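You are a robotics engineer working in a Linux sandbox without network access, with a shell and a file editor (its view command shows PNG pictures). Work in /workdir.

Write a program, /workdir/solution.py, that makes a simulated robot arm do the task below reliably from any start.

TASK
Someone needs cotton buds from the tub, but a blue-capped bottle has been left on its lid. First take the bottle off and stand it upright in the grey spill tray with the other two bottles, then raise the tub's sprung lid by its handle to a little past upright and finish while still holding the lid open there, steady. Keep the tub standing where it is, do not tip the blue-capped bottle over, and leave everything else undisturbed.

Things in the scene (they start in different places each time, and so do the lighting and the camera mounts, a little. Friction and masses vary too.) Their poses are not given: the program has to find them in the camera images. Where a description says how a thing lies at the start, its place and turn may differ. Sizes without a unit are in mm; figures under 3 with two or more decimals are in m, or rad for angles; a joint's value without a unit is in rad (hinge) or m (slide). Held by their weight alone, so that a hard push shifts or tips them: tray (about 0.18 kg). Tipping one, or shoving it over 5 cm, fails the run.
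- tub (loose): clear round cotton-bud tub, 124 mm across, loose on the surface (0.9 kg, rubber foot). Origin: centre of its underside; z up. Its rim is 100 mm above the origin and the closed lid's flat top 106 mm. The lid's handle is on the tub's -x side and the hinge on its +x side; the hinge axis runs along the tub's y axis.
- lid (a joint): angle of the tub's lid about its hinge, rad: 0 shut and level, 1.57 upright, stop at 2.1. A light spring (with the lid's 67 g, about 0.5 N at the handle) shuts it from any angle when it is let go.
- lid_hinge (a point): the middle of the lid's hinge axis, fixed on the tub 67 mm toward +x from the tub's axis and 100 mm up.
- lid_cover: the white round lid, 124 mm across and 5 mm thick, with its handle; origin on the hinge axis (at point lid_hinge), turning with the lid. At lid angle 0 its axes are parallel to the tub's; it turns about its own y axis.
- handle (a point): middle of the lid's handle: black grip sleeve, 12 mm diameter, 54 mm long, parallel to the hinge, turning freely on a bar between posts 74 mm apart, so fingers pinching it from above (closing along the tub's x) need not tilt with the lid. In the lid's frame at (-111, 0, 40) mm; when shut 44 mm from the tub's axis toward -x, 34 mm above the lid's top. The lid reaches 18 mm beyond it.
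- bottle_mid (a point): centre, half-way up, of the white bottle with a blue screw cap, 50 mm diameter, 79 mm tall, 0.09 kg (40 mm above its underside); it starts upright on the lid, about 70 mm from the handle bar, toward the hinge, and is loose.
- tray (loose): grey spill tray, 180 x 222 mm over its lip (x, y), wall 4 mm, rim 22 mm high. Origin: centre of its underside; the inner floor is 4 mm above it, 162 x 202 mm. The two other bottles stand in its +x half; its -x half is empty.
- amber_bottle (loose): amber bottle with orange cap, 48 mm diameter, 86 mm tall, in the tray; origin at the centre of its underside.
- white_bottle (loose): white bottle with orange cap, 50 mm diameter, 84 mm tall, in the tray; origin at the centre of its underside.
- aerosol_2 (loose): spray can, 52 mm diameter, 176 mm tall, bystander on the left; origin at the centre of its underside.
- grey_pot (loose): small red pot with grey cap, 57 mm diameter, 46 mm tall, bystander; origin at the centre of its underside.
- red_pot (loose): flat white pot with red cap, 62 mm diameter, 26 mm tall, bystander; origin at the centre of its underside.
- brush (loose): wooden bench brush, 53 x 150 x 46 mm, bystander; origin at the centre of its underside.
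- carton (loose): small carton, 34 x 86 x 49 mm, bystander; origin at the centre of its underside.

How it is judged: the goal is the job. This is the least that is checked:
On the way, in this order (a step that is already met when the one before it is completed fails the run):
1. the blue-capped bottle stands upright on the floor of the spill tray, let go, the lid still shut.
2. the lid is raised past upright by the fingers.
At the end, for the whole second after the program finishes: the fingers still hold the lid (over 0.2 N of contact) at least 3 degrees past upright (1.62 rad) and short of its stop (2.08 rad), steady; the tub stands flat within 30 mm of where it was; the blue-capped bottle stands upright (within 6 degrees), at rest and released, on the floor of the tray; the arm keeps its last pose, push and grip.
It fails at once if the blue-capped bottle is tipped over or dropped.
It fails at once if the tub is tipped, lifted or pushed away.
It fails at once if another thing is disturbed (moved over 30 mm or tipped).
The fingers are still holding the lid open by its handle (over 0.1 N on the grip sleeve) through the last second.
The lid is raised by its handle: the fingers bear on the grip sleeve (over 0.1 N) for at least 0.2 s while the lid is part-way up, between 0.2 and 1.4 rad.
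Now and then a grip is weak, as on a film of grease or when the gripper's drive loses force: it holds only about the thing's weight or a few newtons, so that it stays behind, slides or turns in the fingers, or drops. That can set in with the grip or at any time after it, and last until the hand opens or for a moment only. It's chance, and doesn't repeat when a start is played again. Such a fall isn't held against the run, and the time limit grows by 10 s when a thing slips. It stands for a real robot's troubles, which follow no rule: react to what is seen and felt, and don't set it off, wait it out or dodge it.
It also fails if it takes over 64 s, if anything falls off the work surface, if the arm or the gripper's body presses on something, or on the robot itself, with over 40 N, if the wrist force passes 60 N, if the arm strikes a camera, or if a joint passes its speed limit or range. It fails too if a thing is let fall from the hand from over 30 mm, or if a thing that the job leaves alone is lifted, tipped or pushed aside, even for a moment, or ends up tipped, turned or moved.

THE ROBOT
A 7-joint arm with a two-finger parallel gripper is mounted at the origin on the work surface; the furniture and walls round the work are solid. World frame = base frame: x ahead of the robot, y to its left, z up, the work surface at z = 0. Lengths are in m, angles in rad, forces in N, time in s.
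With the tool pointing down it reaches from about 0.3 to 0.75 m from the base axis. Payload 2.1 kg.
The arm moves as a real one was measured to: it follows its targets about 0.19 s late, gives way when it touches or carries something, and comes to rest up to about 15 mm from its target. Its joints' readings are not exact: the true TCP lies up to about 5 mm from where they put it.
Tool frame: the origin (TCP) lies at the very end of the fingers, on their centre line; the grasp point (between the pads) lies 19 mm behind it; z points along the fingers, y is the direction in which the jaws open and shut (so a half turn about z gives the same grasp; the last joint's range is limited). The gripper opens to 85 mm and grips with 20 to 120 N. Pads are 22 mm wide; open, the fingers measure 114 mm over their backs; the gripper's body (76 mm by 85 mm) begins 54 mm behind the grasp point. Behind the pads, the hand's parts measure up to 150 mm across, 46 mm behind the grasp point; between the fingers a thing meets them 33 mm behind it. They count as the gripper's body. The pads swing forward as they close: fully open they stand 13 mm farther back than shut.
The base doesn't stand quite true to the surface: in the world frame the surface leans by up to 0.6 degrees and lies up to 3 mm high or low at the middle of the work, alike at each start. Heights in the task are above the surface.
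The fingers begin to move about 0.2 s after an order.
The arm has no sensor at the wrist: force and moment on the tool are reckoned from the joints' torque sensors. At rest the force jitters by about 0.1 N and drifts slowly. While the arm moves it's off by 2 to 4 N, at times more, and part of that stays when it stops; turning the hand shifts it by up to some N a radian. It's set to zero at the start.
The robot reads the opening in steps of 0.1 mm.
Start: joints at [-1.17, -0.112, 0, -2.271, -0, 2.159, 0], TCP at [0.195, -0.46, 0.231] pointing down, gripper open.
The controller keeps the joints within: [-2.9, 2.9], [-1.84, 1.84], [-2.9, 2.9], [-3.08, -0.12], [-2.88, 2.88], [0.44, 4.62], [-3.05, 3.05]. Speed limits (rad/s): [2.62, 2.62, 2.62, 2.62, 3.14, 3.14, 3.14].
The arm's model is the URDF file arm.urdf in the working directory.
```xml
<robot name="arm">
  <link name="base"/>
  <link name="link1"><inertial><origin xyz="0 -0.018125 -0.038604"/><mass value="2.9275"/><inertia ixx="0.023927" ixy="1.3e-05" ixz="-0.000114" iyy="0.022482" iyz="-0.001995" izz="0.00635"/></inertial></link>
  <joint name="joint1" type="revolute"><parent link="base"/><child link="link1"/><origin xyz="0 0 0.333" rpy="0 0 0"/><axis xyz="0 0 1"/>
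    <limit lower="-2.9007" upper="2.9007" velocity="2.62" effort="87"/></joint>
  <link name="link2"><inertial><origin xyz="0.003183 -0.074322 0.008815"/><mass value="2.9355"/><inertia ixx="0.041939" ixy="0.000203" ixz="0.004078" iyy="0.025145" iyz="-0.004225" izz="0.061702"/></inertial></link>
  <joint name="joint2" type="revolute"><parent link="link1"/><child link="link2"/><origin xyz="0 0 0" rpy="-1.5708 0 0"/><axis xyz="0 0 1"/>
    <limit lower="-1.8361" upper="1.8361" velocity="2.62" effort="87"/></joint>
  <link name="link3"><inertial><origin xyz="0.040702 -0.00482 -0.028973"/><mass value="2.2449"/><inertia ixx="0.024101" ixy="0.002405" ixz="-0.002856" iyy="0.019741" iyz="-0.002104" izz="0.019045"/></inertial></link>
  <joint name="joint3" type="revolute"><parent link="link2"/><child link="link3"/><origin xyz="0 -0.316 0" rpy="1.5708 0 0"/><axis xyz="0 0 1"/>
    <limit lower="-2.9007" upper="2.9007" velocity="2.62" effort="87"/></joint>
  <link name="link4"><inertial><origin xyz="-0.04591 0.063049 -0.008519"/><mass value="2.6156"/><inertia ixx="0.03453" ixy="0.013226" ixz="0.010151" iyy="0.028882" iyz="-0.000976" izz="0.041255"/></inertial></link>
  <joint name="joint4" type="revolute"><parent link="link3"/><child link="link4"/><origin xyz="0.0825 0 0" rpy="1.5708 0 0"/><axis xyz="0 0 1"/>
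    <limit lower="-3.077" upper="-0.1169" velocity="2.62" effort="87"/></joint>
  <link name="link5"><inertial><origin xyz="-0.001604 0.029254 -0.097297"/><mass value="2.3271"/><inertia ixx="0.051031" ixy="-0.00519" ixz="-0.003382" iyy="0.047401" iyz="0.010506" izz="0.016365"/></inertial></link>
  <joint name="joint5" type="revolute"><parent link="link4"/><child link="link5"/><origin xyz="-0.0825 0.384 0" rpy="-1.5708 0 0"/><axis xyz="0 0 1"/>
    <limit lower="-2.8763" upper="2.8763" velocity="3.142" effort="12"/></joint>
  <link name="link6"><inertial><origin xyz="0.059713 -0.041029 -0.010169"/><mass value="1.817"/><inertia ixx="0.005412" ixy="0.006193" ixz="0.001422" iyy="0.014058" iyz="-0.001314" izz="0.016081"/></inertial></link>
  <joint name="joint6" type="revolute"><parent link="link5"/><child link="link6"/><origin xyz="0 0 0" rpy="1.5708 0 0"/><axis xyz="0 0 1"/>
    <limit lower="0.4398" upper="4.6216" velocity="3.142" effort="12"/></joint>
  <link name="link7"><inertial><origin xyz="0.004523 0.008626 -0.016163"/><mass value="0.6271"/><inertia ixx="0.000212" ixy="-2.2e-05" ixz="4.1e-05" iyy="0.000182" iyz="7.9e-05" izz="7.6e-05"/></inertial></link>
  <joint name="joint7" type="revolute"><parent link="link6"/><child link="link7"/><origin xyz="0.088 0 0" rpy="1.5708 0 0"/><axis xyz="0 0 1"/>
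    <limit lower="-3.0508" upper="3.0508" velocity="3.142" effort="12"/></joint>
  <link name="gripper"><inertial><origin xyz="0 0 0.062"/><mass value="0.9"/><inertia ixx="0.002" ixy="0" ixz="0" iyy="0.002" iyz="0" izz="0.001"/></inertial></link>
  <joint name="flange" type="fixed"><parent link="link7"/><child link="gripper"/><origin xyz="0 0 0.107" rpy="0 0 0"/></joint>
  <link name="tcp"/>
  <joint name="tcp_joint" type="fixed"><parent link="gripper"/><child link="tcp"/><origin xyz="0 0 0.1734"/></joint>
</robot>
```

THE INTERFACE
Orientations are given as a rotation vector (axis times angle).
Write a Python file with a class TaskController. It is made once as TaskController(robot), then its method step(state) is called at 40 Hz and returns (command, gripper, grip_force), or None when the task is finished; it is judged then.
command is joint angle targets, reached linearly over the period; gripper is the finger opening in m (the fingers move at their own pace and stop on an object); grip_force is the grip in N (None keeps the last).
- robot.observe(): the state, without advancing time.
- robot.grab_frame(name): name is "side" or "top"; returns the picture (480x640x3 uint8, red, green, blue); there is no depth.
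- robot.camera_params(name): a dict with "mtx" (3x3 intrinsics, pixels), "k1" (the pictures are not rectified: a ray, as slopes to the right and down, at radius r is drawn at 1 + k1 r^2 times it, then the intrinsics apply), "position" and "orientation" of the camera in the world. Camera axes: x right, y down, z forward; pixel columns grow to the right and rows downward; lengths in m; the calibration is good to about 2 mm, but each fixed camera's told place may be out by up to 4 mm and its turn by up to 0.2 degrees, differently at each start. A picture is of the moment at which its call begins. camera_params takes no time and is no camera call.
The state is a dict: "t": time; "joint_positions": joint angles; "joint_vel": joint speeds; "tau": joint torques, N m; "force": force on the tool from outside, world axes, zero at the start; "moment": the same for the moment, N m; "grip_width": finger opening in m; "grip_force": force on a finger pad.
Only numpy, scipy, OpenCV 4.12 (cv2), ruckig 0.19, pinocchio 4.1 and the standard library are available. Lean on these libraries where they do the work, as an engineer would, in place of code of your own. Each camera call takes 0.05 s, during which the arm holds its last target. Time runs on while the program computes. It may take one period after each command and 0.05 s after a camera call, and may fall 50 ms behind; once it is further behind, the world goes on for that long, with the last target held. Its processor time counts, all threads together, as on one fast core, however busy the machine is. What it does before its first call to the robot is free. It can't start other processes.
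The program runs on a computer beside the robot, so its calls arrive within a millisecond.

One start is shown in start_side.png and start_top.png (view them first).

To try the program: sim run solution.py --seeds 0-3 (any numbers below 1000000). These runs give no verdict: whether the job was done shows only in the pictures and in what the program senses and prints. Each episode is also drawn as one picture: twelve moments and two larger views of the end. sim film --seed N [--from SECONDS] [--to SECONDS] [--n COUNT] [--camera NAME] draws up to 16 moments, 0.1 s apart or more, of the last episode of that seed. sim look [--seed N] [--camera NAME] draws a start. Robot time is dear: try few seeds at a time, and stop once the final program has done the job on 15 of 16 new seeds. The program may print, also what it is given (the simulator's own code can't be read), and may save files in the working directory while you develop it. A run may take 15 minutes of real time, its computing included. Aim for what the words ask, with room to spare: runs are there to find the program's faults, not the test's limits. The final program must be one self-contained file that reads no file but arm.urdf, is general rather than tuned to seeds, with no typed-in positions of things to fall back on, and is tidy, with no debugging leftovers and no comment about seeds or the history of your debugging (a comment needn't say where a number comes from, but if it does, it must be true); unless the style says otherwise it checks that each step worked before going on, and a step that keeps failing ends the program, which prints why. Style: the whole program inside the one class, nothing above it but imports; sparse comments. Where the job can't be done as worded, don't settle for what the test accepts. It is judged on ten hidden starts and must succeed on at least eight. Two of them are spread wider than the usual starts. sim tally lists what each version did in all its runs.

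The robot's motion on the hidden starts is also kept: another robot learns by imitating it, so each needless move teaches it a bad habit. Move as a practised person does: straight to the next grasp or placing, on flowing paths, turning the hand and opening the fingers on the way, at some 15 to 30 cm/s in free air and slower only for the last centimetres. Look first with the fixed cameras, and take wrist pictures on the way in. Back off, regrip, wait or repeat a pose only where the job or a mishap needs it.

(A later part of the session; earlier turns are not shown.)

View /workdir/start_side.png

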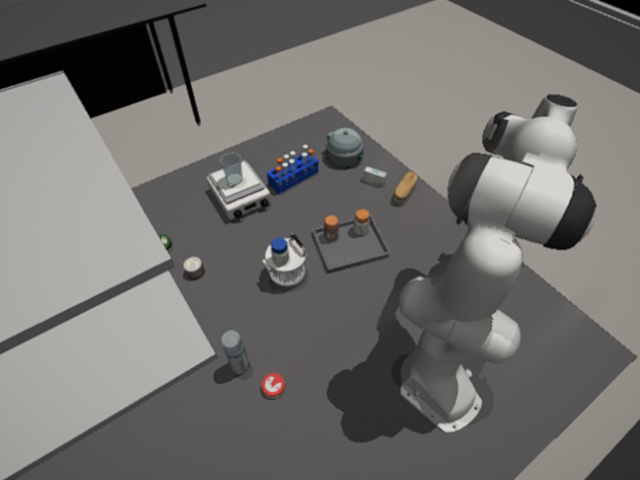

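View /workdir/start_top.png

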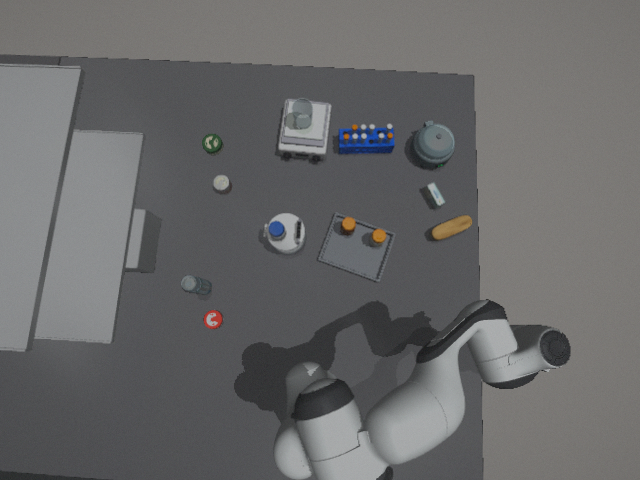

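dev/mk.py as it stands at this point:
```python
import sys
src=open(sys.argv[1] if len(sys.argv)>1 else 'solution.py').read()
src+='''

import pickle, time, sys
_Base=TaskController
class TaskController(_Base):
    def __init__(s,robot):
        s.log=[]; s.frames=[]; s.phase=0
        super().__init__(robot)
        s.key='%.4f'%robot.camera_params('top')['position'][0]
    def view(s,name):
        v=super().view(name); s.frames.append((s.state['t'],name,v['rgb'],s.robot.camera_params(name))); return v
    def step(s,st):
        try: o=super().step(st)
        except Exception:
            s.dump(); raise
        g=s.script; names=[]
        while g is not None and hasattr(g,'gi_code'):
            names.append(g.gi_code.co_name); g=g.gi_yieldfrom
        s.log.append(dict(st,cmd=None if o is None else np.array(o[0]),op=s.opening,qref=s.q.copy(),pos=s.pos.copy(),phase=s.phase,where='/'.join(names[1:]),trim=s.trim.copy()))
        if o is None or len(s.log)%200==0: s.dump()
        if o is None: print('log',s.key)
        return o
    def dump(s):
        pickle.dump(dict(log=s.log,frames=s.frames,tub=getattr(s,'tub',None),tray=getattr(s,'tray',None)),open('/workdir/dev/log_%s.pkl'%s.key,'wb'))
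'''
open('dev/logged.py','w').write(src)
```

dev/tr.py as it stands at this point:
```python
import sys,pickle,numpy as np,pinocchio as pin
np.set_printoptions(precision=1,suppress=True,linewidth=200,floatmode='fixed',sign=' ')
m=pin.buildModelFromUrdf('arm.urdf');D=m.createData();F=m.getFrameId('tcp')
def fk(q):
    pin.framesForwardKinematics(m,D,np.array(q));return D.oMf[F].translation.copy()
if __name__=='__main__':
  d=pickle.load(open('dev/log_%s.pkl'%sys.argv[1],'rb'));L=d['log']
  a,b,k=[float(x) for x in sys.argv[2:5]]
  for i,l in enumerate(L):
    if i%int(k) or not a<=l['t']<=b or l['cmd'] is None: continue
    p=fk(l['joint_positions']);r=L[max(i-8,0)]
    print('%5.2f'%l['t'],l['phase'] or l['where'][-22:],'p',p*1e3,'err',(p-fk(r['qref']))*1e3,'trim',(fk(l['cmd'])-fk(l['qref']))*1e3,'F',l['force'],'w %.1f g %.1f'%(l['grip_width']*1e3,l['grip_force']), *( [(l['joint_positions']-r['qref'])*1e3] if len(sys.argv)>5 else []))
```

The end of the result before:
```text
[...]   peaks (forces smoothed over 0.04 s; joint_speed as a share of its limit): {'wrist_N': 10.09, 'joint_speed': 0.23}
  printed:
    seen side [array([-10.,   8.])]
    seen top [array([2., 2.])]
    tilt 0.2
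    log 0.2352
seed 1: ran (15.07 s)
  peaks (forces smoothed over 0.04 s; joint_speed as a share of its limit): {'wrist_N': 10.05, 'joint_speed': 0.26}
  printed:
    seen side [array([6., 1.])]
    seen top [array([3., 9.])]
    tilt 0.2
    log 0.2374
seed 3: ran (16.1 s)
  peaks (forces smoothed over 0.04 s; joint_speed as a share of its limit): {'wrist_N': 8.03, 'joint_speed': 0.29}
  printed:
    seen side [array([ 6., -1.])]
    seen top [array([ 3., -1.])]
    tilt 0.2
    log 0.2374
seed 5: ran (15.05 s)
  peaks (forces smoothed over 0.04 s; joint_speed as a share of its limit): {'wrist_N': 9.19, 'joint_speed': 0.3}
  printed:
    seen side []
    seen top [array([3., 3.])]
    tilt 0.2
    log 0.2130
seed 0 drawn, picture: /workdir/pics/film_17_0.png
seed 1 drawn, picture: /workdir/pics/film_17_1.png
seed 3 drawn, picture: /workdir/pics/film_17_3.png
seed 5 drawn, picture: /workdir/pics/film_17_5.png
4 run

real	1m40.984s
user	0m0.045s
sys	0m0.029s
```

```bash
cd /workdir; sed -i "s/'%.4f'%robot/'%.5f'%robot/" dev/mk.py; sed -i 's/L\[max(i-8,0)\]/L[max(i-4,0)]/' dev/tr.py; python3 dev/tr.py 0.2352 0 20 4; python3 dev/idn3.py 0.2352 0.2130 0.2374 | grep -A7 ' 3.5$'
```

View /workdir/pics/film_17_0.png

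```text
 0.00 pick_bottle/follow p [ 195.0 -460.2  231.2] err [-0.0 -0.0 -0.0] trim [ 0.2  0.2  0.1] F [ 0.0  0.0  0.0] w 85.4 g 0.0
 0.20 pick_bottle/follow p [ 195.0 -460.2  231.2] err [-0.0 -0.0 -0.0] trim [ 6.3  4.9  0.4] F [-0.1 -0.0 -0.2] w 85.4 g 0.0
 0.30 pick_bottle/follow p [ 195.6 -459.9  231.1] err [-0.4 -0.2 -0.1] trim [ 14.3  11.7   1.0] F [-1.2 -1.3  0.3] w 85.4 g 0.0
 0.40 pick_bottle/follow p [ 200.4 -457.2  230.5] err [-0.5 -0.1 -0.7] trim [ 21.0  15.9   1.3] F [-1.8 -1.5  0.5] w 85.0 g 0.0
 0.50 pick_bottle/follow p [ 211.9 -450.7  229.3] err [ 0.2  0.6 -1.8] trim [ 27.9  17.6   1.5] F [-2.2 -1.1 -1.3] w 85.0 g 0.0
 0.60 pick_bottle/follow p [ 230.2 -441.1  228.8] err [ 1.5  1.3 -2.4] trim [ 33.7  13.4   0.4] F [-2.3 -1.0 -1.3] w 85.0 g 0.0
 0.70 pick_bottle/follow p [ 253.6 -428.2  228.9] err [ 2.1  2.1 -2.3] trim [ 32.4  11.4   0.6] F [-3.5  0.1 -1.4] w 85.0 g 0.0
 0.80 pick_bottle/follow p [ 279.7 -414.4  229.8] err [ 2.2  2.2 -1.4] trim [ 31.0  10.2   0.6] F [-3.0  0.7 -0.5] w 85.0 g 0.0
 0.90 pick_bottle/follow p [ 305.7 -401.5  230.8] err [ 1.8  1.2 -0.4] trim [ 30.9  10.0   0.2] F [-3.4  0.7 -1.1] w 85.0 g 0.0
 1.00 pick_bottle/follow p [ 331.4 -388.9  231.1] err [ 1.0 -0.3 -0.0] trim [31.3 10.2 -0.1] F [-4.6  0.1 -1.0] w 85.0 g 0.0
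 1.10 pick_bottle/follow p [ 357.1 -375.5  230.8] err [ 0.1 -0.9 -0.4] trim [32.0 10.0 -0.1] F [-5.3 -0.6 -1.0] w 85.0 g 0.0
 1.20 pick_bottle/follow p [ 383.6 -361.3  230.3] err [ 0.0 -0.8 -0.8] trim [ 32.6   9.5   0.1] F [-5.0 -0.2 -1.1] w 85.0 g 0.0
 1.30 pick_bottle/follow p [ 410.7 -346.8  230.2] err [ 0.6 -0.2 -1.0] trim [ 33.0   8.8   0.2] F [-7.2 -1.2  0.1] w 85.0 g 0.0
 1.40 pick_bottle/follow p [ 437.8 -332.1  230.4] err [ 1.3  0.4 -0.8] trim [ 33.3   7.9   0.2] F [-6.7  0.2 -1.5] w 85.0 g 0.0
 1.50 pick_bottle/follow p [ 464.6 -317.7  230.7] err [ 1.5  0.8 -0.5] trim [ 30.5   5.7   0.8] F [-7.4 -0.7 -0.8] w 85.0 g 0.0
 1.60 pick_bottle/follow p [ 490.5 -304.1  231.0] err [ 1.2  0.6 -0.2] trim [22.5  2.0 -0.7] F [-7.0 -1.0 -1.6] w 85.0 g 0.0
 1.70 pick_bottle/follow p [ 513.6 -292.0  230.9] err [ 0.7  0.2 -0.0] trim [15.8 -2.2 -9.4] F [-8.5 -3.0 -0.2] w 85.0 g 0.0
 1.80 pick_bottle/follow p [ 531.2 -282.8  228.1] err [ 0.1 -0.2  0.0] trim [ 10.4  -5.5 -19.4] F [-6.9 -3.6  0.3] w 85.0 g 0.0
 1.90 pick_bottle/follow p [ 541.9 -276.8  219.1] err [-1.2 -0.6 -0.2] trim [ -0.4  -4.9 -23.2] F [-7.0 -3.2  0.6] w 85.0 g 0.0
 2.00 pick_bottle/follow p [ 547.3 -274.2  203.6] err [-1.7 -1.1 -0.7] trim [ -0.4  -4.8 -21.4] F [-7.7 -2.4 -0.7] w 85.0 g 0.0
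 2.10 pick_bottle/follow p [ 548.4 -273.8  184.6] err [-2.1 -1.6 -1.4] trim [  2.4  -3.8 -15.0] F [-8.8 -3.5 -1.2] w 85.0 g 0.0
 2.20 pick_bottle/follow p [ 548.6 -273.8  166.4] err [-1.9 -1.5 -1.8] trim [ 2.8 -3.2 -3.6] F [-8.7 -2.4 -0.8] w 85.0 g 0.0
 2.30 pick_bottle/follow p [ 549.1 -274.0  152.7] err [-1.4 -1.7 -1.3] trim [ 2.9 -2.1  4.3] F [-9.5 -2.3 -1.2] w 85.0 g 0.0
 2.40 pick_bottle/follow p [ 549.7 -273.8  146.3] err [-0.8 -1.5 -0.1] trim [ 3.0 -1.2  5.4] F [-8.7 -3.3 -2.3] w 85.0 g 0.0
 2.50 pick_bottle p [ 550.1 -273.4  145.6] err [-0.4 -1.2  1.5] trim [ 0.7  0.1  3.5] F [-8.5 -3.8 -0.9] w 85.0 g 0.0
 2.60 pick_bottle p [ 550.4 -273.0  145.6] err [-0.2 -0.7  1.6] trim [ 0.7  0.0  3.0] F [-8.2 -3.7 -1.0] w 85.0 g 0.0
 2.70 pick_bottle p [ 550.5 -272.7  145.6] err [-0.0 -0.4  1.6] trim [ 0.6  0.0  2.6] F [-8.2 -3.8 -1.5] w 85.0 g 0.0
 2.80 pick_bottle p [ 550.5 -272.7  145.6] err [-0.0 -0.4  1.6] trim [ 0.6  0.1  2.2] F [-8.2 -3.9 -1.5] w 72.8 g 0.0
 2.90 pick_bottle p [ 550.5 -272.7  145.6] err [-0.0 -0.4  1.6] trim [ 0.6  0.3  1.8] F [-7.2 -5.2 -0.2] w 58.6 g 0.3
 3.00 place_bottle/follow p [ 550.7 -272.7  146.0] err [ 0.1 -0.4  2.0] trim [-0.4  0.8  3.5] F [-8.4 -3.9  0.7] w 47.9 g 40.8
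 3.10 place_bottle/follow p [ 550.7 -272.7  146.2] err [ 0.2 -0.4  2.1] trim [-2.7  2.4 14.7] F [-7.9 -3.5  0.0] w 47.9 g 41.0
 3.20 place_bottle/follow p [ 550.7 -272.7  146.6] err [ 0.2 -0.4  0.6] trim [-2.9  3.5 25.9] F [-7.6 -3.7 -3.2] w 47.9 g 41.3
 3.30 place_bottle/follow p [ 550.2 -272.2  150.0] err [-0.3  0.0 -3.0] trim [-2.5  3.7 30.7] F [-8.2 -3.3 -4.5] w 47.9 g 41.3
 3.40 place_bottle/follow p [ 549.9 -272.0  161.4] err [-0.6  0.3 -5.1] trim [-1.8  3.3 30.3] F [-9.3 -3.3 -3.6] w 47.9 g 41.3
 3.50 place_bottle/follow p [ 550.4 -272.3  179.8] err [-0.2 -0.1 -3.9] trim [-0.9  8.7 25.2] F [-9.0 -2.3 -2.5] w 47.9 g 41.3
 3.60 place_bottle/follow p [ 550.8 -272.4  200.1] err [ 0.2 -0.7 -0.9] trim [-1.3 18.5 15.2] F [-8.7 -4.9 -3.0] w 47.9 g 41.3
 3.70 place_bottle/follow p [ 551.3 -268.1  216.4] err [ 0.2 -0.5  1.5] trim [-7.1 28.7  3.9] F [-8.5 -4.6 -1.6] w 47.9 g 41.3
 3.80 place_bottle/follow p [ 552.4 -256.8  224.4] err [ 0.2  0.4  1.8] trim [-2.3 33.1  1.6] F [-8.6 -5.9 -0.6] w 47.9 g 41.3
 3.90 place_bottle/follow p [ 553.4 -238.0  224.5] err [-0.7  1.9 -0.4] trim [-1.6 36.6  4.9] F [-8.5 -5.2 -1.6] w 47.9 g 41.3
 4.00 place_bottle/follow p [ 556.0 -213.3  222.3] err [-0.8  2.4 -2.7] trim [-0.4 34.7  5.8] F [-9.2 -3.6 -1.8] w 47.9 g 41.3
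 4.10 place_bottle/follow p [ 559.7 -185.0  221.7] err [-0.3  2.1 -3.3] trim [  0.4  32.0   6.6] F [-8.4 -4.5 -2.5] w 47.9 g 41.3
 4.20 place_bottle/follow p [ 563.5 -156.0  222.9] err [ 0.2  1.3 -2.1] trim [  0.9  31.5   6.7] F [-8.4 -3.4 -1.8] w 47.9 g 41.3
 4.30 place_bottle/follow p [ 567.0 -127.3  224.6] err [ 0.4  0.2 -0.4] trim [  0.9  31.5   6.2] F [-7.5 -4.2 -3.6] w 47.9 g 41.3
 4.40 place_bottle/follow p [570.0 -98.4 225.7] err [ 0.1 -0.8  0.7] trim [  2.1  31.6   5.2] F [-8.8 -4.5 -2.6] w 47.9 g 41.3
 4.50 place_bottle/follow p [573.1 -68.9 225.8] err [-0.2 -1.0  0.8] trim [  8.2  31.7   3.5] F [-8.4 -5.1 -1.3] w 47.9 g 41.3
 4.60 place_bottle/follow p [576.0 -38.8 225.6] err [-0.5 -0.8  0.6] trim [  8.4  31.7   3.4] F [-8.7 -4.1 -1.7] w 47.9 g 41.3
 4.70 place_bottle/follow p [579.2  -8.5 225.3] err [-0.7 -0.3  0.3] trim [  9.2  31.6   3.4] F [-8.4 -3.5 -0.9] w 47.9 g 41.3
 4.80 place_bottle/follow p [ 583.1   21.7  224.9] err [-0.1  0.1 -0.1] trim [  9.8  31.4   3.4] F [-9.0 -3.6 -2.3] w 47.9 g 41.3
 4.90 place_bottle/follow p [ 587.1   51.6  224.6] err [ 0.6  0.2 -0.4] trim [  9.3  25.3   3.8] F [-8.6 -3.7 -2.4] w 47.9 g 41.3
 5.00 place_bottle/follow p [ 590.3   80.5  224.4] err [ 0.7  0.5 -0.6] trim [ 8.9 15.8 -2.3] F [-9.1 -3.6 -2.5] w 47.9 g 41.3
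 5.10 place_bottle/follow p [ 593.0  105.1  223.4] err [ 0.7  0.8 -0.4] trim [ 11.8   9.2 -13.9] F [-8.9 -2.9 -1.0] w 47.9 g 41.3
 5.20 place_bottle/follow p [ 594.4  122.3  218.3] err [ 0.1  0.5 -0.1] trim [  4.9   0.4 -23.5] F [-9.1 -3.4  0.1] w 47.9 g 41.3
 5.30 place_bottle/follow p [ 595.4  131.9  206.1] err [-0.1 -0.3  0.0] trim [  3.9  -2.6 -29.2] F [-7.2 -1.8 -0.9] w 47.9 g 41.3
 5.40 place_bottle/follow p [ 596.0  134.8  186.4] err [ 0.1 -1.5 -0.6] trim [  4.8  -1.1 -28.7] F [-8.0 -3.2 -1.0] w 47.9 g 41.3
 5.50 place_bottle/follow p [ 596.0  134.6  161.6] err [-0.0 -2.3 -1.8] trim [  5.9   0.9 -26.0] F [-8.1 -3.4 -2.1] w 47.9 g 41.3
 5.60 place_bottle/follow p [ 596.0  134.7  135.9] err [-0.0 -2.2 -2.4] trim [  6.6   1.5 -21.9] F [-9.1 -2.6 -1.1] w 47.9 g 41.3
 5.70 place_bottle/follow p [ 596.4  135.0  111.6] err [ 0.4 -1.9 -2.0] trim [  6.4   1.7 -11.7] F [-7.9 -4.1 -2.9] w 47.9 g 41.3
 5.80 place_bottle/follow p [ 596.8  135.5   90.5] err [ 0.8 -1.5 -1.1] trim [ 5.7  1.7 -1.1] F [-8.9 -2.6 -2.9] w 47.9 g 41.3
 5.90 place_bottle/follow p [ 596.8  135.8   75.4] err [ 0.8 -1.1 -0.0] trim [ 5.9  2.2  3.3] F [-8.3 -4.3 -2.3] w 47.9 g 41.3
 6.00 place_bottle/follow p [ 596.9  136.0   67.5] err [ 0.9 -0.9  1.5] trim [ 6.1  2.9  0.5] F [-7.7 -3.1 -2.1] w 47.9 g 41.3
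 6.10 place_bottle p [ 597.2  136.3   63.8] err [ 1.2 -0.6  2.9] trim [ 6.2  3.0 -2.8] F [-8.3 -2.2 -2.2] w 47.9 g 41.3
 6.20 place_bottle p [ 597.3  136.6   60.2] err [ 1.3 -0.3  3.2] trim [ 6.3  2.9 -3.0] F [-7.3 -3.2 -1.5] w 47.9 g 41.3
 6.30 place_bottle p [ 597.1  136.8   55.3] err [ 1.1 -0.1  2.3] trim [ 6.6  2.8 -2.5] F [-7.9 -2.9 -1.9] w 47.9 g 41.3
 6.40 place_bottle p [ 596.9  136.9   50.1] err [ 0.9 -0.0  1.2] trim [ 6.9  2.8 -2.0] F [-7.5 -3.5 -1.2] w 47.9 g 41.3
 6.50 place_bottle p [ 596.7  137.0   45.6] err [ 0.7  0.1  0.6] trim [ 7.2  2.8 -1.7] F [-8.4 -3.4 -0.7] w 47.9 g 41.3
 6.60 place_bottle p [ 596.7  137.2   41.8] err [ 0.7  0.2  0.8] trim [ 7.4  2.7 -1.8] F [-8.3 -3.6 -0.8] w 47.9 g 41.3
 6.70 place_bottle/release p [ 597.3  137.3   40.7] err [ 1.3  0.4  3.7] trim [-1.2  1.2 30.6] F [-9.6 -2.5  3.3] w 47.9 g 41.4
 6.80 place_bottle/release p [ 597.7  137.4   41.0] err [ 1.7  0.4  7.1] trim [ 1.0  2.0  3.6] F [-9.3 -2.4 -2.9] w 47.9 g 41.4
 6.90 place_bottle/release p [ 597.3  137.3   40.6] err [ 1.3  0.4  6.7] trim [ 1.1  2.1  3.8] F [-8.5 -2.3  2.3] w 47.9 g 41.3
 7.00 place_bottle/release p [ 596.9  137.3   39.8] err [ 0.9  0.4  5.9] trim [ 1.4  2.1  4.2] F [-8.9 -2.2 -0.6] w 60.9 g 0.0
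 7.10 grip_sleeve/follow p [ 596.5  137.2   39.0] err [ 0.5  0.3  5.1] trim [-3.3  1.1 12.4] F [-9.0 -2.3 -0.5] w 75.0 g 0.0
 7.20 grip_sleeve/follow p [ 596.5  137.2   39.0] err [ 0.5  0.3  4.5] trim [-6.7  1.4 23.1] F [-8.9 -1.9 -0.5] w 84.9 g 0.0
 7.30 grip_sleeve/follow p [ 597.1  137.3   40.8] err [ 1.1  0.3  2.2] trim [-8.9  1.4 32.5] F [-8.4 -3.3 -2.1] w 85.0 g 0.0
 7.40 grip_sleeve/follow p [ 597.7  136.7   48.8] err [ 1.7 -0.2 -0.3] trim [-8.3  2.5 40.3] F [-7.9 -4.0 -2.6] w 85.0 g 0.0
 7.50 grip_sleeve/follow p [ 597.5  136.1   65.5] err [ 1.5 -0.8 -1.1] trim [-7.5  3.6 40.0] F [-7.1 -2.7 -1.8] w 85.0 g 0.0
 7.60 grip_sleeve/follow p [ 596.8  136.1   89.7] err [ 0.9 -0.8  0.3] trim [-7.6 -1.5 36.2] F [-6.9 -3.2 -2.3] w 85.0 g 0.0
 7.70 grip_sleeve/follow p [ 596.4  136.2  116.9] err [ 0.6 -0.2  2.6] trim [ -9.9 -10.8  31.9] F [-7.5 -2.7 -1.7] w 85.0 g 0.0
 7.80 grip_sleeve/follow p [ 595.0  133.5  142.7] err [-0.0  1.1  3.6] trim [-17.0 -20.7  19.7] F [-7.9 -2.2 -0.7] w 85.0 g 0.0
 7.90 grip_sleeve/follow p [ 592.4  124.1  164.3] err [-0.5  2.0  3.2] trim [-19.3 -28.3   9.5] F [-7.4 -1.3  0.1] w 72.8 g 0.0
 8.00 grip_sleeve/follow p [ 588.6  106.3  178.6] err [-0.7  1.4  1.3] trim [-20.7 -32.4   2.0] F [-8.4 -1.5  0.9] w 58.6 g 0.0
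 8.10 grip_sleeve/follow p [ 583.5   80.6  185.4] err [-0.7 -0.6 -1.1] trim [-13.5 -30.4  -0.1] F [-7.4 -1.5 -0.1] w 43.6 g 0.0
 8.20 grip_sleeve/follow p [ 577.2   50.5  186.9] err [-1.0 -2.6 -2.8] trim [-11.4 -27.2   3.8] F [-8.5 -3.5  0.4] w 42.0 g 0.0
 8.30 grip_sleeve/follow p [ 571.6   20.7  187.1] err [-0.4 -3.0 -2.9] trim [-10.4 -26.2   4.8] F [-8.5 -3.4 -0.4] w 42.0 g 0.0
 8.40 grip_sleeve/follow p [566.2  -7.4 188.3] err [ 0.3 -1.7 -1.7] trim [ -9.8 -26.3   4.7] F [-9.3 -2.5 -0.7] w 42.0 g 0.0
 8.50 grip_sleeve/follow p [560.3 -35.1 189.8] err [ 0.6 -0.1 -0.2] trim [ -9.4 -27.3   4.0] F [-7.4 -2.2 -0.7] w 42.0 g 0.0
 8.60 grip_sleeve/follow p [553.9 -63.8 190.8] err [ 0.4  0.6  0.8] trim [ -9.3 -28.1   3.5] F [-7.8 -4.7 -1.3] w 42.0 g 0.0
 8.70 grip_sleeve/follow p [547.0 -93.6 190.9] err [-0.3  0.1  0.9] trim [ -3.6 -29.0   1.6] F [-8.8 -3.1  0.2] w 42.0 g 0.0
 8.80 grip_sleeve/follow p [ 540.4 -123.8  190.6] err [-0.7 -0.8  0.6] trim [ -0.0 -23.1   0.9] F [-7.8 -3.6 -0.9] w 42.0 g 0.0
 8.90 grip_sleeve/follow p [ 533.9 -152.4  190.5] err [-1.3 -1.5  0.5] trim [  6.2 -15.0  -5.0] F [-9.0 -5.3 -1.2] w 42.0 g 0.0
 9.00 grip_sleeve/follow p [ 529.1 -175.5  189.8] err [-1.2 -1.3  0.3] trim [  7.2  -8.2 -16.1] F [-9.6 -5.8  0.5] w 42.0 g 0.0
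 9.10 grip_sleeve/follow p [ 526.9 -190.8  185.5] err [ 0.1 -0.0  0.2] trim [  4.3  -0.6 -22.2] F [-9.6 -5.1 -0.3] w 42.0 g 0.0
 9.20 grip_sleeve/follow p [ 526.2 -198.7  174.7] err [ 1.5  1.8 -0.4] trim [  3.9   0.8 -20.3] F [-8.5 -5.8  1.5] w 42.0 g 0.0
 9.30 grip_sleeve/follow p [ 525.7 -200.7  159.2] err [ 1.7  3.3 -1.8] trim [  3.8  -1.0 -13.9] F [-8.2 -5.0  0.4] w 42.0 g 0.0
 9.40 grip_sleeve/follow p [ 525.4 -200.4  143.7] err [ 1.6  4.1 -2.5] trim [ 3.2 -2.8 -2.9] F [-9.0 -4.7 -1.5] w 42.0 g 0.0
 9.50 grip_sleeve/follow p [ 525.4 -200.6  132.4] err [ 1.5  3.8 -1.9] trim [ 2.9 -3.0  4.8] F [-7.8 -4.6 -2.3] w 42.0 g 0.0
 9.60 grip_sleeve/follow p [ 525.2 -201.6  128.2] err [ 1.4  2.8 -0.2] trim [ 1.5 -2.2  5.8] F [-9.0 -5.2 -0.9] w 42.0 g 0.0
 9.80 pinch_sleeve/hold p [ 525.2 -202.4  128.2] err [ 1.3  2.0  1.2] trim [-0.1 -1.9  3.6] F [-8.9 -5.6 -0.4] w 42.0 g 0.0
 9.90 pinch_sleeve/hold p [ 525.2 -202.4  128.2] err [ 1.3  2.0  1.2] trim [-0.4 -2.4  3.3] F [-8.9 -5.7  0.3] w 42.0 g 0.0
10.00 pinch_sleeve p [ 525.2 -202.4  128.2] err [ 1.3  2.0  1.2] trim [-0.6 -2.6  3.1] F [-9.0 -6.1  0.2] w 39.6 g 0.0
10.10 pinch_sleeve p [ 525.1 -202.5  128.2] err [ 1.3  2.0  1.2] trim [-0.6 -2.6  3.1] F [-9.0 -5.7  0.3] w 32.0 g 0.0
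10.20 pinch_sleeve p [ 525.1 -202.6  128.2] err [ 1.2  1.8  1.2] trim [-0.5 -2.5  3.1] F [-8.9 -5.8  0.2] w 31.1 g 0.0
10.30 pinch_sleeve p [ 525.1 -202.7  128.2] err [ 1.2  1.8  1.2] trim [-0.5 -2.5  3.1] F [-8.7 -5.9  0.3] w 27.2 g 0.0
10.40 pinch_sleeve p [ 524.9 -203.3  128.2] err [ 1.1  1.2  1.2] trim [ 2.4 -6.8  1.4] F [-6.8 -7.3 -0.4] w 23.2 g 1.4
10.50 pinch_sleeve p [ 525.2 -205.0  128.8] err [ 1.3 -0.4  1.8] trim [-0.5 -0.1  3.2] F [-7.1 -5.6 -1.0] w 19.2 g 1.3
10.60 pinch_sleeve p [ 526.3 -207.3  129.8] err [ 2.1 -1.9  2.8] trim [-1.0 -0.7  2.3] F [-6.4 -6.8 -0.4] w 15.2 g 1.2
10.70 pinch_sleeve p [ 526.3 -207.6  129.9] err [ 2.1 -2.2  2.9] trim [ 2.1 -4.8  0.6] F [-6.2 -7.5 -0.1] w 11.5 g 15.6
10.80 pinch_sleeve p [ 526.1 -208.3  129.8] err [ 1.7 -2.1  2.8] trim [ 0.4 -0.5  2.2] F [-6.0 -5.8  0.2] w 10.9 g 24.6
10.90 pinch_sleeve p [ 526.4 -208.4  129.8] err [ 1.6 -1.2  2.8] trim [-5.8  8.2  5.4] F [-9.1 -3.3  1.8] w 10.9 g 24.6
11.00 pinch_sleeve p [ 526.1 -208.0  129.6] err [ 1.6 -1.5  2.6] trim [-0.2 -2.3  2.0] F [-6.7 -7.0 -0.1] w 10.9 g 24.5
11.10 raise_lid/follow p [ 526.1 -208.1  129.6] err [ 1.8 -2.3  2.6] trim [-1.0 -0.2  2.2] F [-6.2 -6.7  0.1] w 10.9 g 24.5
11.20 raise_lid/follow p [ 526.1 -208.1  129.7] err [ 1.8 -2.2  2.7] trim [-2.3  0.3  5.6] F [-6.8 -6.8 -0.3] w 10.9 g 24.5
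11.30 raise_lid/follow p [ 526.2 -208.2  129.7] err [ 1.8 -2.1  2.4] trim [-2.5 -0.1 10.1] F [-7.4 -6.8 -0.5] w 10.9 g 24.5
11.40 raise_lid/follow p [ 526.3 -208.4  130.3] err [ 1.7 -1.8  1.2] trim [-2.6 -1.0 12.9] F [-7.9 -5.7 -1.1] w 10.9 g 24.4
11.50 raise_lid/follow p [ 526.5 -209.2  132.5] err [ 1.4 -1.2 -0.5] trim [-1.8 -2.5 15.5] F [-7.3 -4.7 -2.9] w 10.9 g 24.2
11.60 raise_lid/follow p [ 526.9 -210.8  136.8] err [ 1.1 -0.3 -2.0] trim [ 0.2 -5.2 16.8] F [-7.8 -3.9 -1.9] w 10.9 g 24.2
11.70 raise_lid/follow p [ 527.8 -213.8  143.9] err [ 0.8  0.6 -2.7] trim [ 4.0 -8.2 13.0] F [-7.3 -3.4 -2.1] w 10.9 g 24.2
11.80 raise_lid/follow p [ 529.4 -218.7  153.5] err [ 0.5  1.2 -2.2] trim [ 5.1 -9.6 11.0] F [-6.4 -2.7 -2.1] w 10.9 g 24.2
11.90 raise_lid/follow p [ 531.6 -225.8  164.5] err [ 0.5  0.9 -0.4] trim [  5.7 -10.7   9.2] F [-5.5 -3.8 -2.0] w 10.9 g 24.2
12.00 raise_lid/follow p [ 534.2 -234.0  174.6] err [ 0.7  0.3  1.2] trim [  6.2 -11.4   7.1] F [-6.7 -4.1 -2.2] w 10.9 g 24.2
12.10 raise_lid/follow p [ 536.8 -242.2  182.5] err [ 0.5  0.6  1.6] trim [  6.7 -12.5   5.4] F [-7.3 -3.0 -0.4] w 10.9 g 24.2
12.20 raise_lid/follow p [ 539.4 -250.0  188.9] err [ 0.1  1.9  1.2] trim [  7.3 -14.2   3.9] F [-8.0 -1.5  0.0] w 10.9 g 24.3
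12.30 raise_lid/follow p [ 542.1 -258.5  194.6] err [-0.3  3.1  1.3] trim [  7.9 -16.1   2.3] F [-9.2 -0.8  1.2] w 10.9 g 24.4
12.40 raise_lid/follow p [ 545.4 -268.7  200.1] err [-0.4  3.1  2.2] trim [  8.3 -17.4   0.1] F [-9.4 -1.8  1.8] w 10.9 g 24.4
12.50 raise_lid/follow p [ 549.1 -280.2  204.6] err [-0.1  2.2  3.2] trim [  8.5 -17.9  -2.5] F [-6.2 -1.7  3.4] w 10.9 g 24.5
12.60 raise_lid/follow p [ 553.0 -292.1  207.8] err [ 0.2  1.1  4.1] trim [  8.4 -17.9  -5.2] F [-7.3 -1.6  4.3] w 10.9 g 24.6
12.70 raise_lid/follow p [ 556.9 -304.0  209.6] err [ 0.6  0.3  4.7] trim [  8.3 -17.6  -7.9] F [-7.7 -2.2  5.1] w 10.9 g 24.7
12.80 raise_lid/follow p [ 560.7 -315.8  210.0] err [ 0.9 -0.5  5.0] trim [  8.0 -17.0 -10.5] F [-6.4 -2.1  5.6] w 10.9 g 24.7
12.90 raise_lid/follow p [ 564.6 -327.7  209.1] err [ 1.2 -1.3  5.2] trim [  7.1 -15.2 -12.5] F [-7.8 -4.5  7.0] w 10.9 g 24.8
13.00 raise_lid/follow p [ 568.5 -339.5  206.7] err [ 1.5 -2.3  5.2] trim [  4.8 -10.8 -12.4] F [-6.4 -4.6  8.0] w 10.9 g 24.8
13.10 raise_lid/follow p [ 572.1 -350.4  203.2] err [ 1.9 -3.5  4.9] trim [  1.6  -5.8 -11.3] F [-6.2 -5.1  7.6] w 10.9 g 24.9
13.20 raise_lid/follow p [ 575.0 -359.3  199.4] err [ 2.2 -4.4  4.5] trim [ -1.5  -1.6 -10.6] F [-6.1 -7.1  8.5] w 10.9 g 24.9
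13.30 raise_lid/follow p [ 576.9 -365.3  196.2] err [ 2.4 -4.7  4.2] trim [-4.6  2.3 -9.8] F [-6.4 -9.1  7.8] w 10.9 g 25.0
13.40 raise_lid/follow p [ 578.1 -368.8  194.2] err [ 2.3 -4.6  4.1] trim [-7.1  5.5 -9.5] F [-7.4 -8.1  8.9] w 10.9 g 25.0
13.50 raise_lid/follow p [ 578.5 -370.1  193.3] err [ 2.2 -4.3  4.3] trim [ -8.5   6.9 -10.1] F [-7.4 -7.7  9.3] w 10.9 g 25.1
13.60 raise_lid/hold p [ 578.5 -370.2  193.2] err [ 2.1 -4.0  4.4] trim [ -9.0   6.9 -10.8] F [-7.6 -7.5  9.4] w 10.9 g 25.1
13.70 raise_lid/hold p [ 578.5 -370.3  193.2] err [ 2.1 -4.0  4.4] trim [ -9.0   6.9 -10.8] F [-7.3 -7.4  9.0] w 10.9 g 25.0
13.80 raise_lid/hold p [ 578.5 -370.3  193.2] err [ 2.1 -4.0  4.4] trim [ -9.0   6.9 -10.8] F [-7.4 -7.4  9.0] w 10.9 g 25.0
13.90 raise_lid/hold p [ 578.5 -370.3  193.2] err [ 2.1 -4.0  4.4] trim [ -9.0   6.9 -10.8] F [-7.5 -7.3  9.1] w 10.9 g 25.0
0.2352 3.5
   1 [0.756 2.177 0.329 0.139] 0.183 210 -0.0
   2 [ 1.349  0.292  0.356 -1.134] 0.261 297 -37.0
   3 [ 0.92  -0.133  0.427 -0.154] 0.106 154 0.4
   4 [0.667 1.147 0.227 0.61 ] 0.267 253 22.6
   5 [0.811 0.594 0.101 0.072] 0.032 119 0.6
   6 [0.747 0.518 0.056 0.148] 0.037 240 2.4
   7 [ 0.317  0.293  0.051 -0.03 ] 0.014 244 0.0
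--
0.2130 3.5
   1 [0.898 1.857 0.292 0.149] 0.081 214 0.0
   2 [ 1.061  0.386  0.321 -0.727] 0.392 308 -22.8
   3 [ 0.854  1.371  0.271 -0.193] 0.083 173 -1.1
   4 [0.785 0.736 0.206 0.577] 0.110 265 22.0
   5 [0.807 0.493 0.071 0.1  ] 0.023 233 0.6
   6 [0.739 0.527 0.058 0.144] 0.063 251 2.4
   7 [ 0.316  0.267  0.047 -0.032] 0.004 255 0.0
--
0.2374 3.5
   1 [0.819 1.976 0.307 0.181] 0.156 206 0.0
   2 [ 1.111  0.304  0.3   -0.802] 0.341 309 -26.5
   3 [ 0.914  0.338  0.272 -0.164] 0.094 163 -0.6
   4 [0.726 0.901 0.199 0.58 ] 0.117 259 22.1
   5 [0.83  0.268 0.102 0.069] 0.036 210 0.6
   6 [0.742 0.527 0.057 0.135] 0.049 234 2.4
   7 [ 0.311  0.299  0.051 -0.034] 0.011 235 0.0
```

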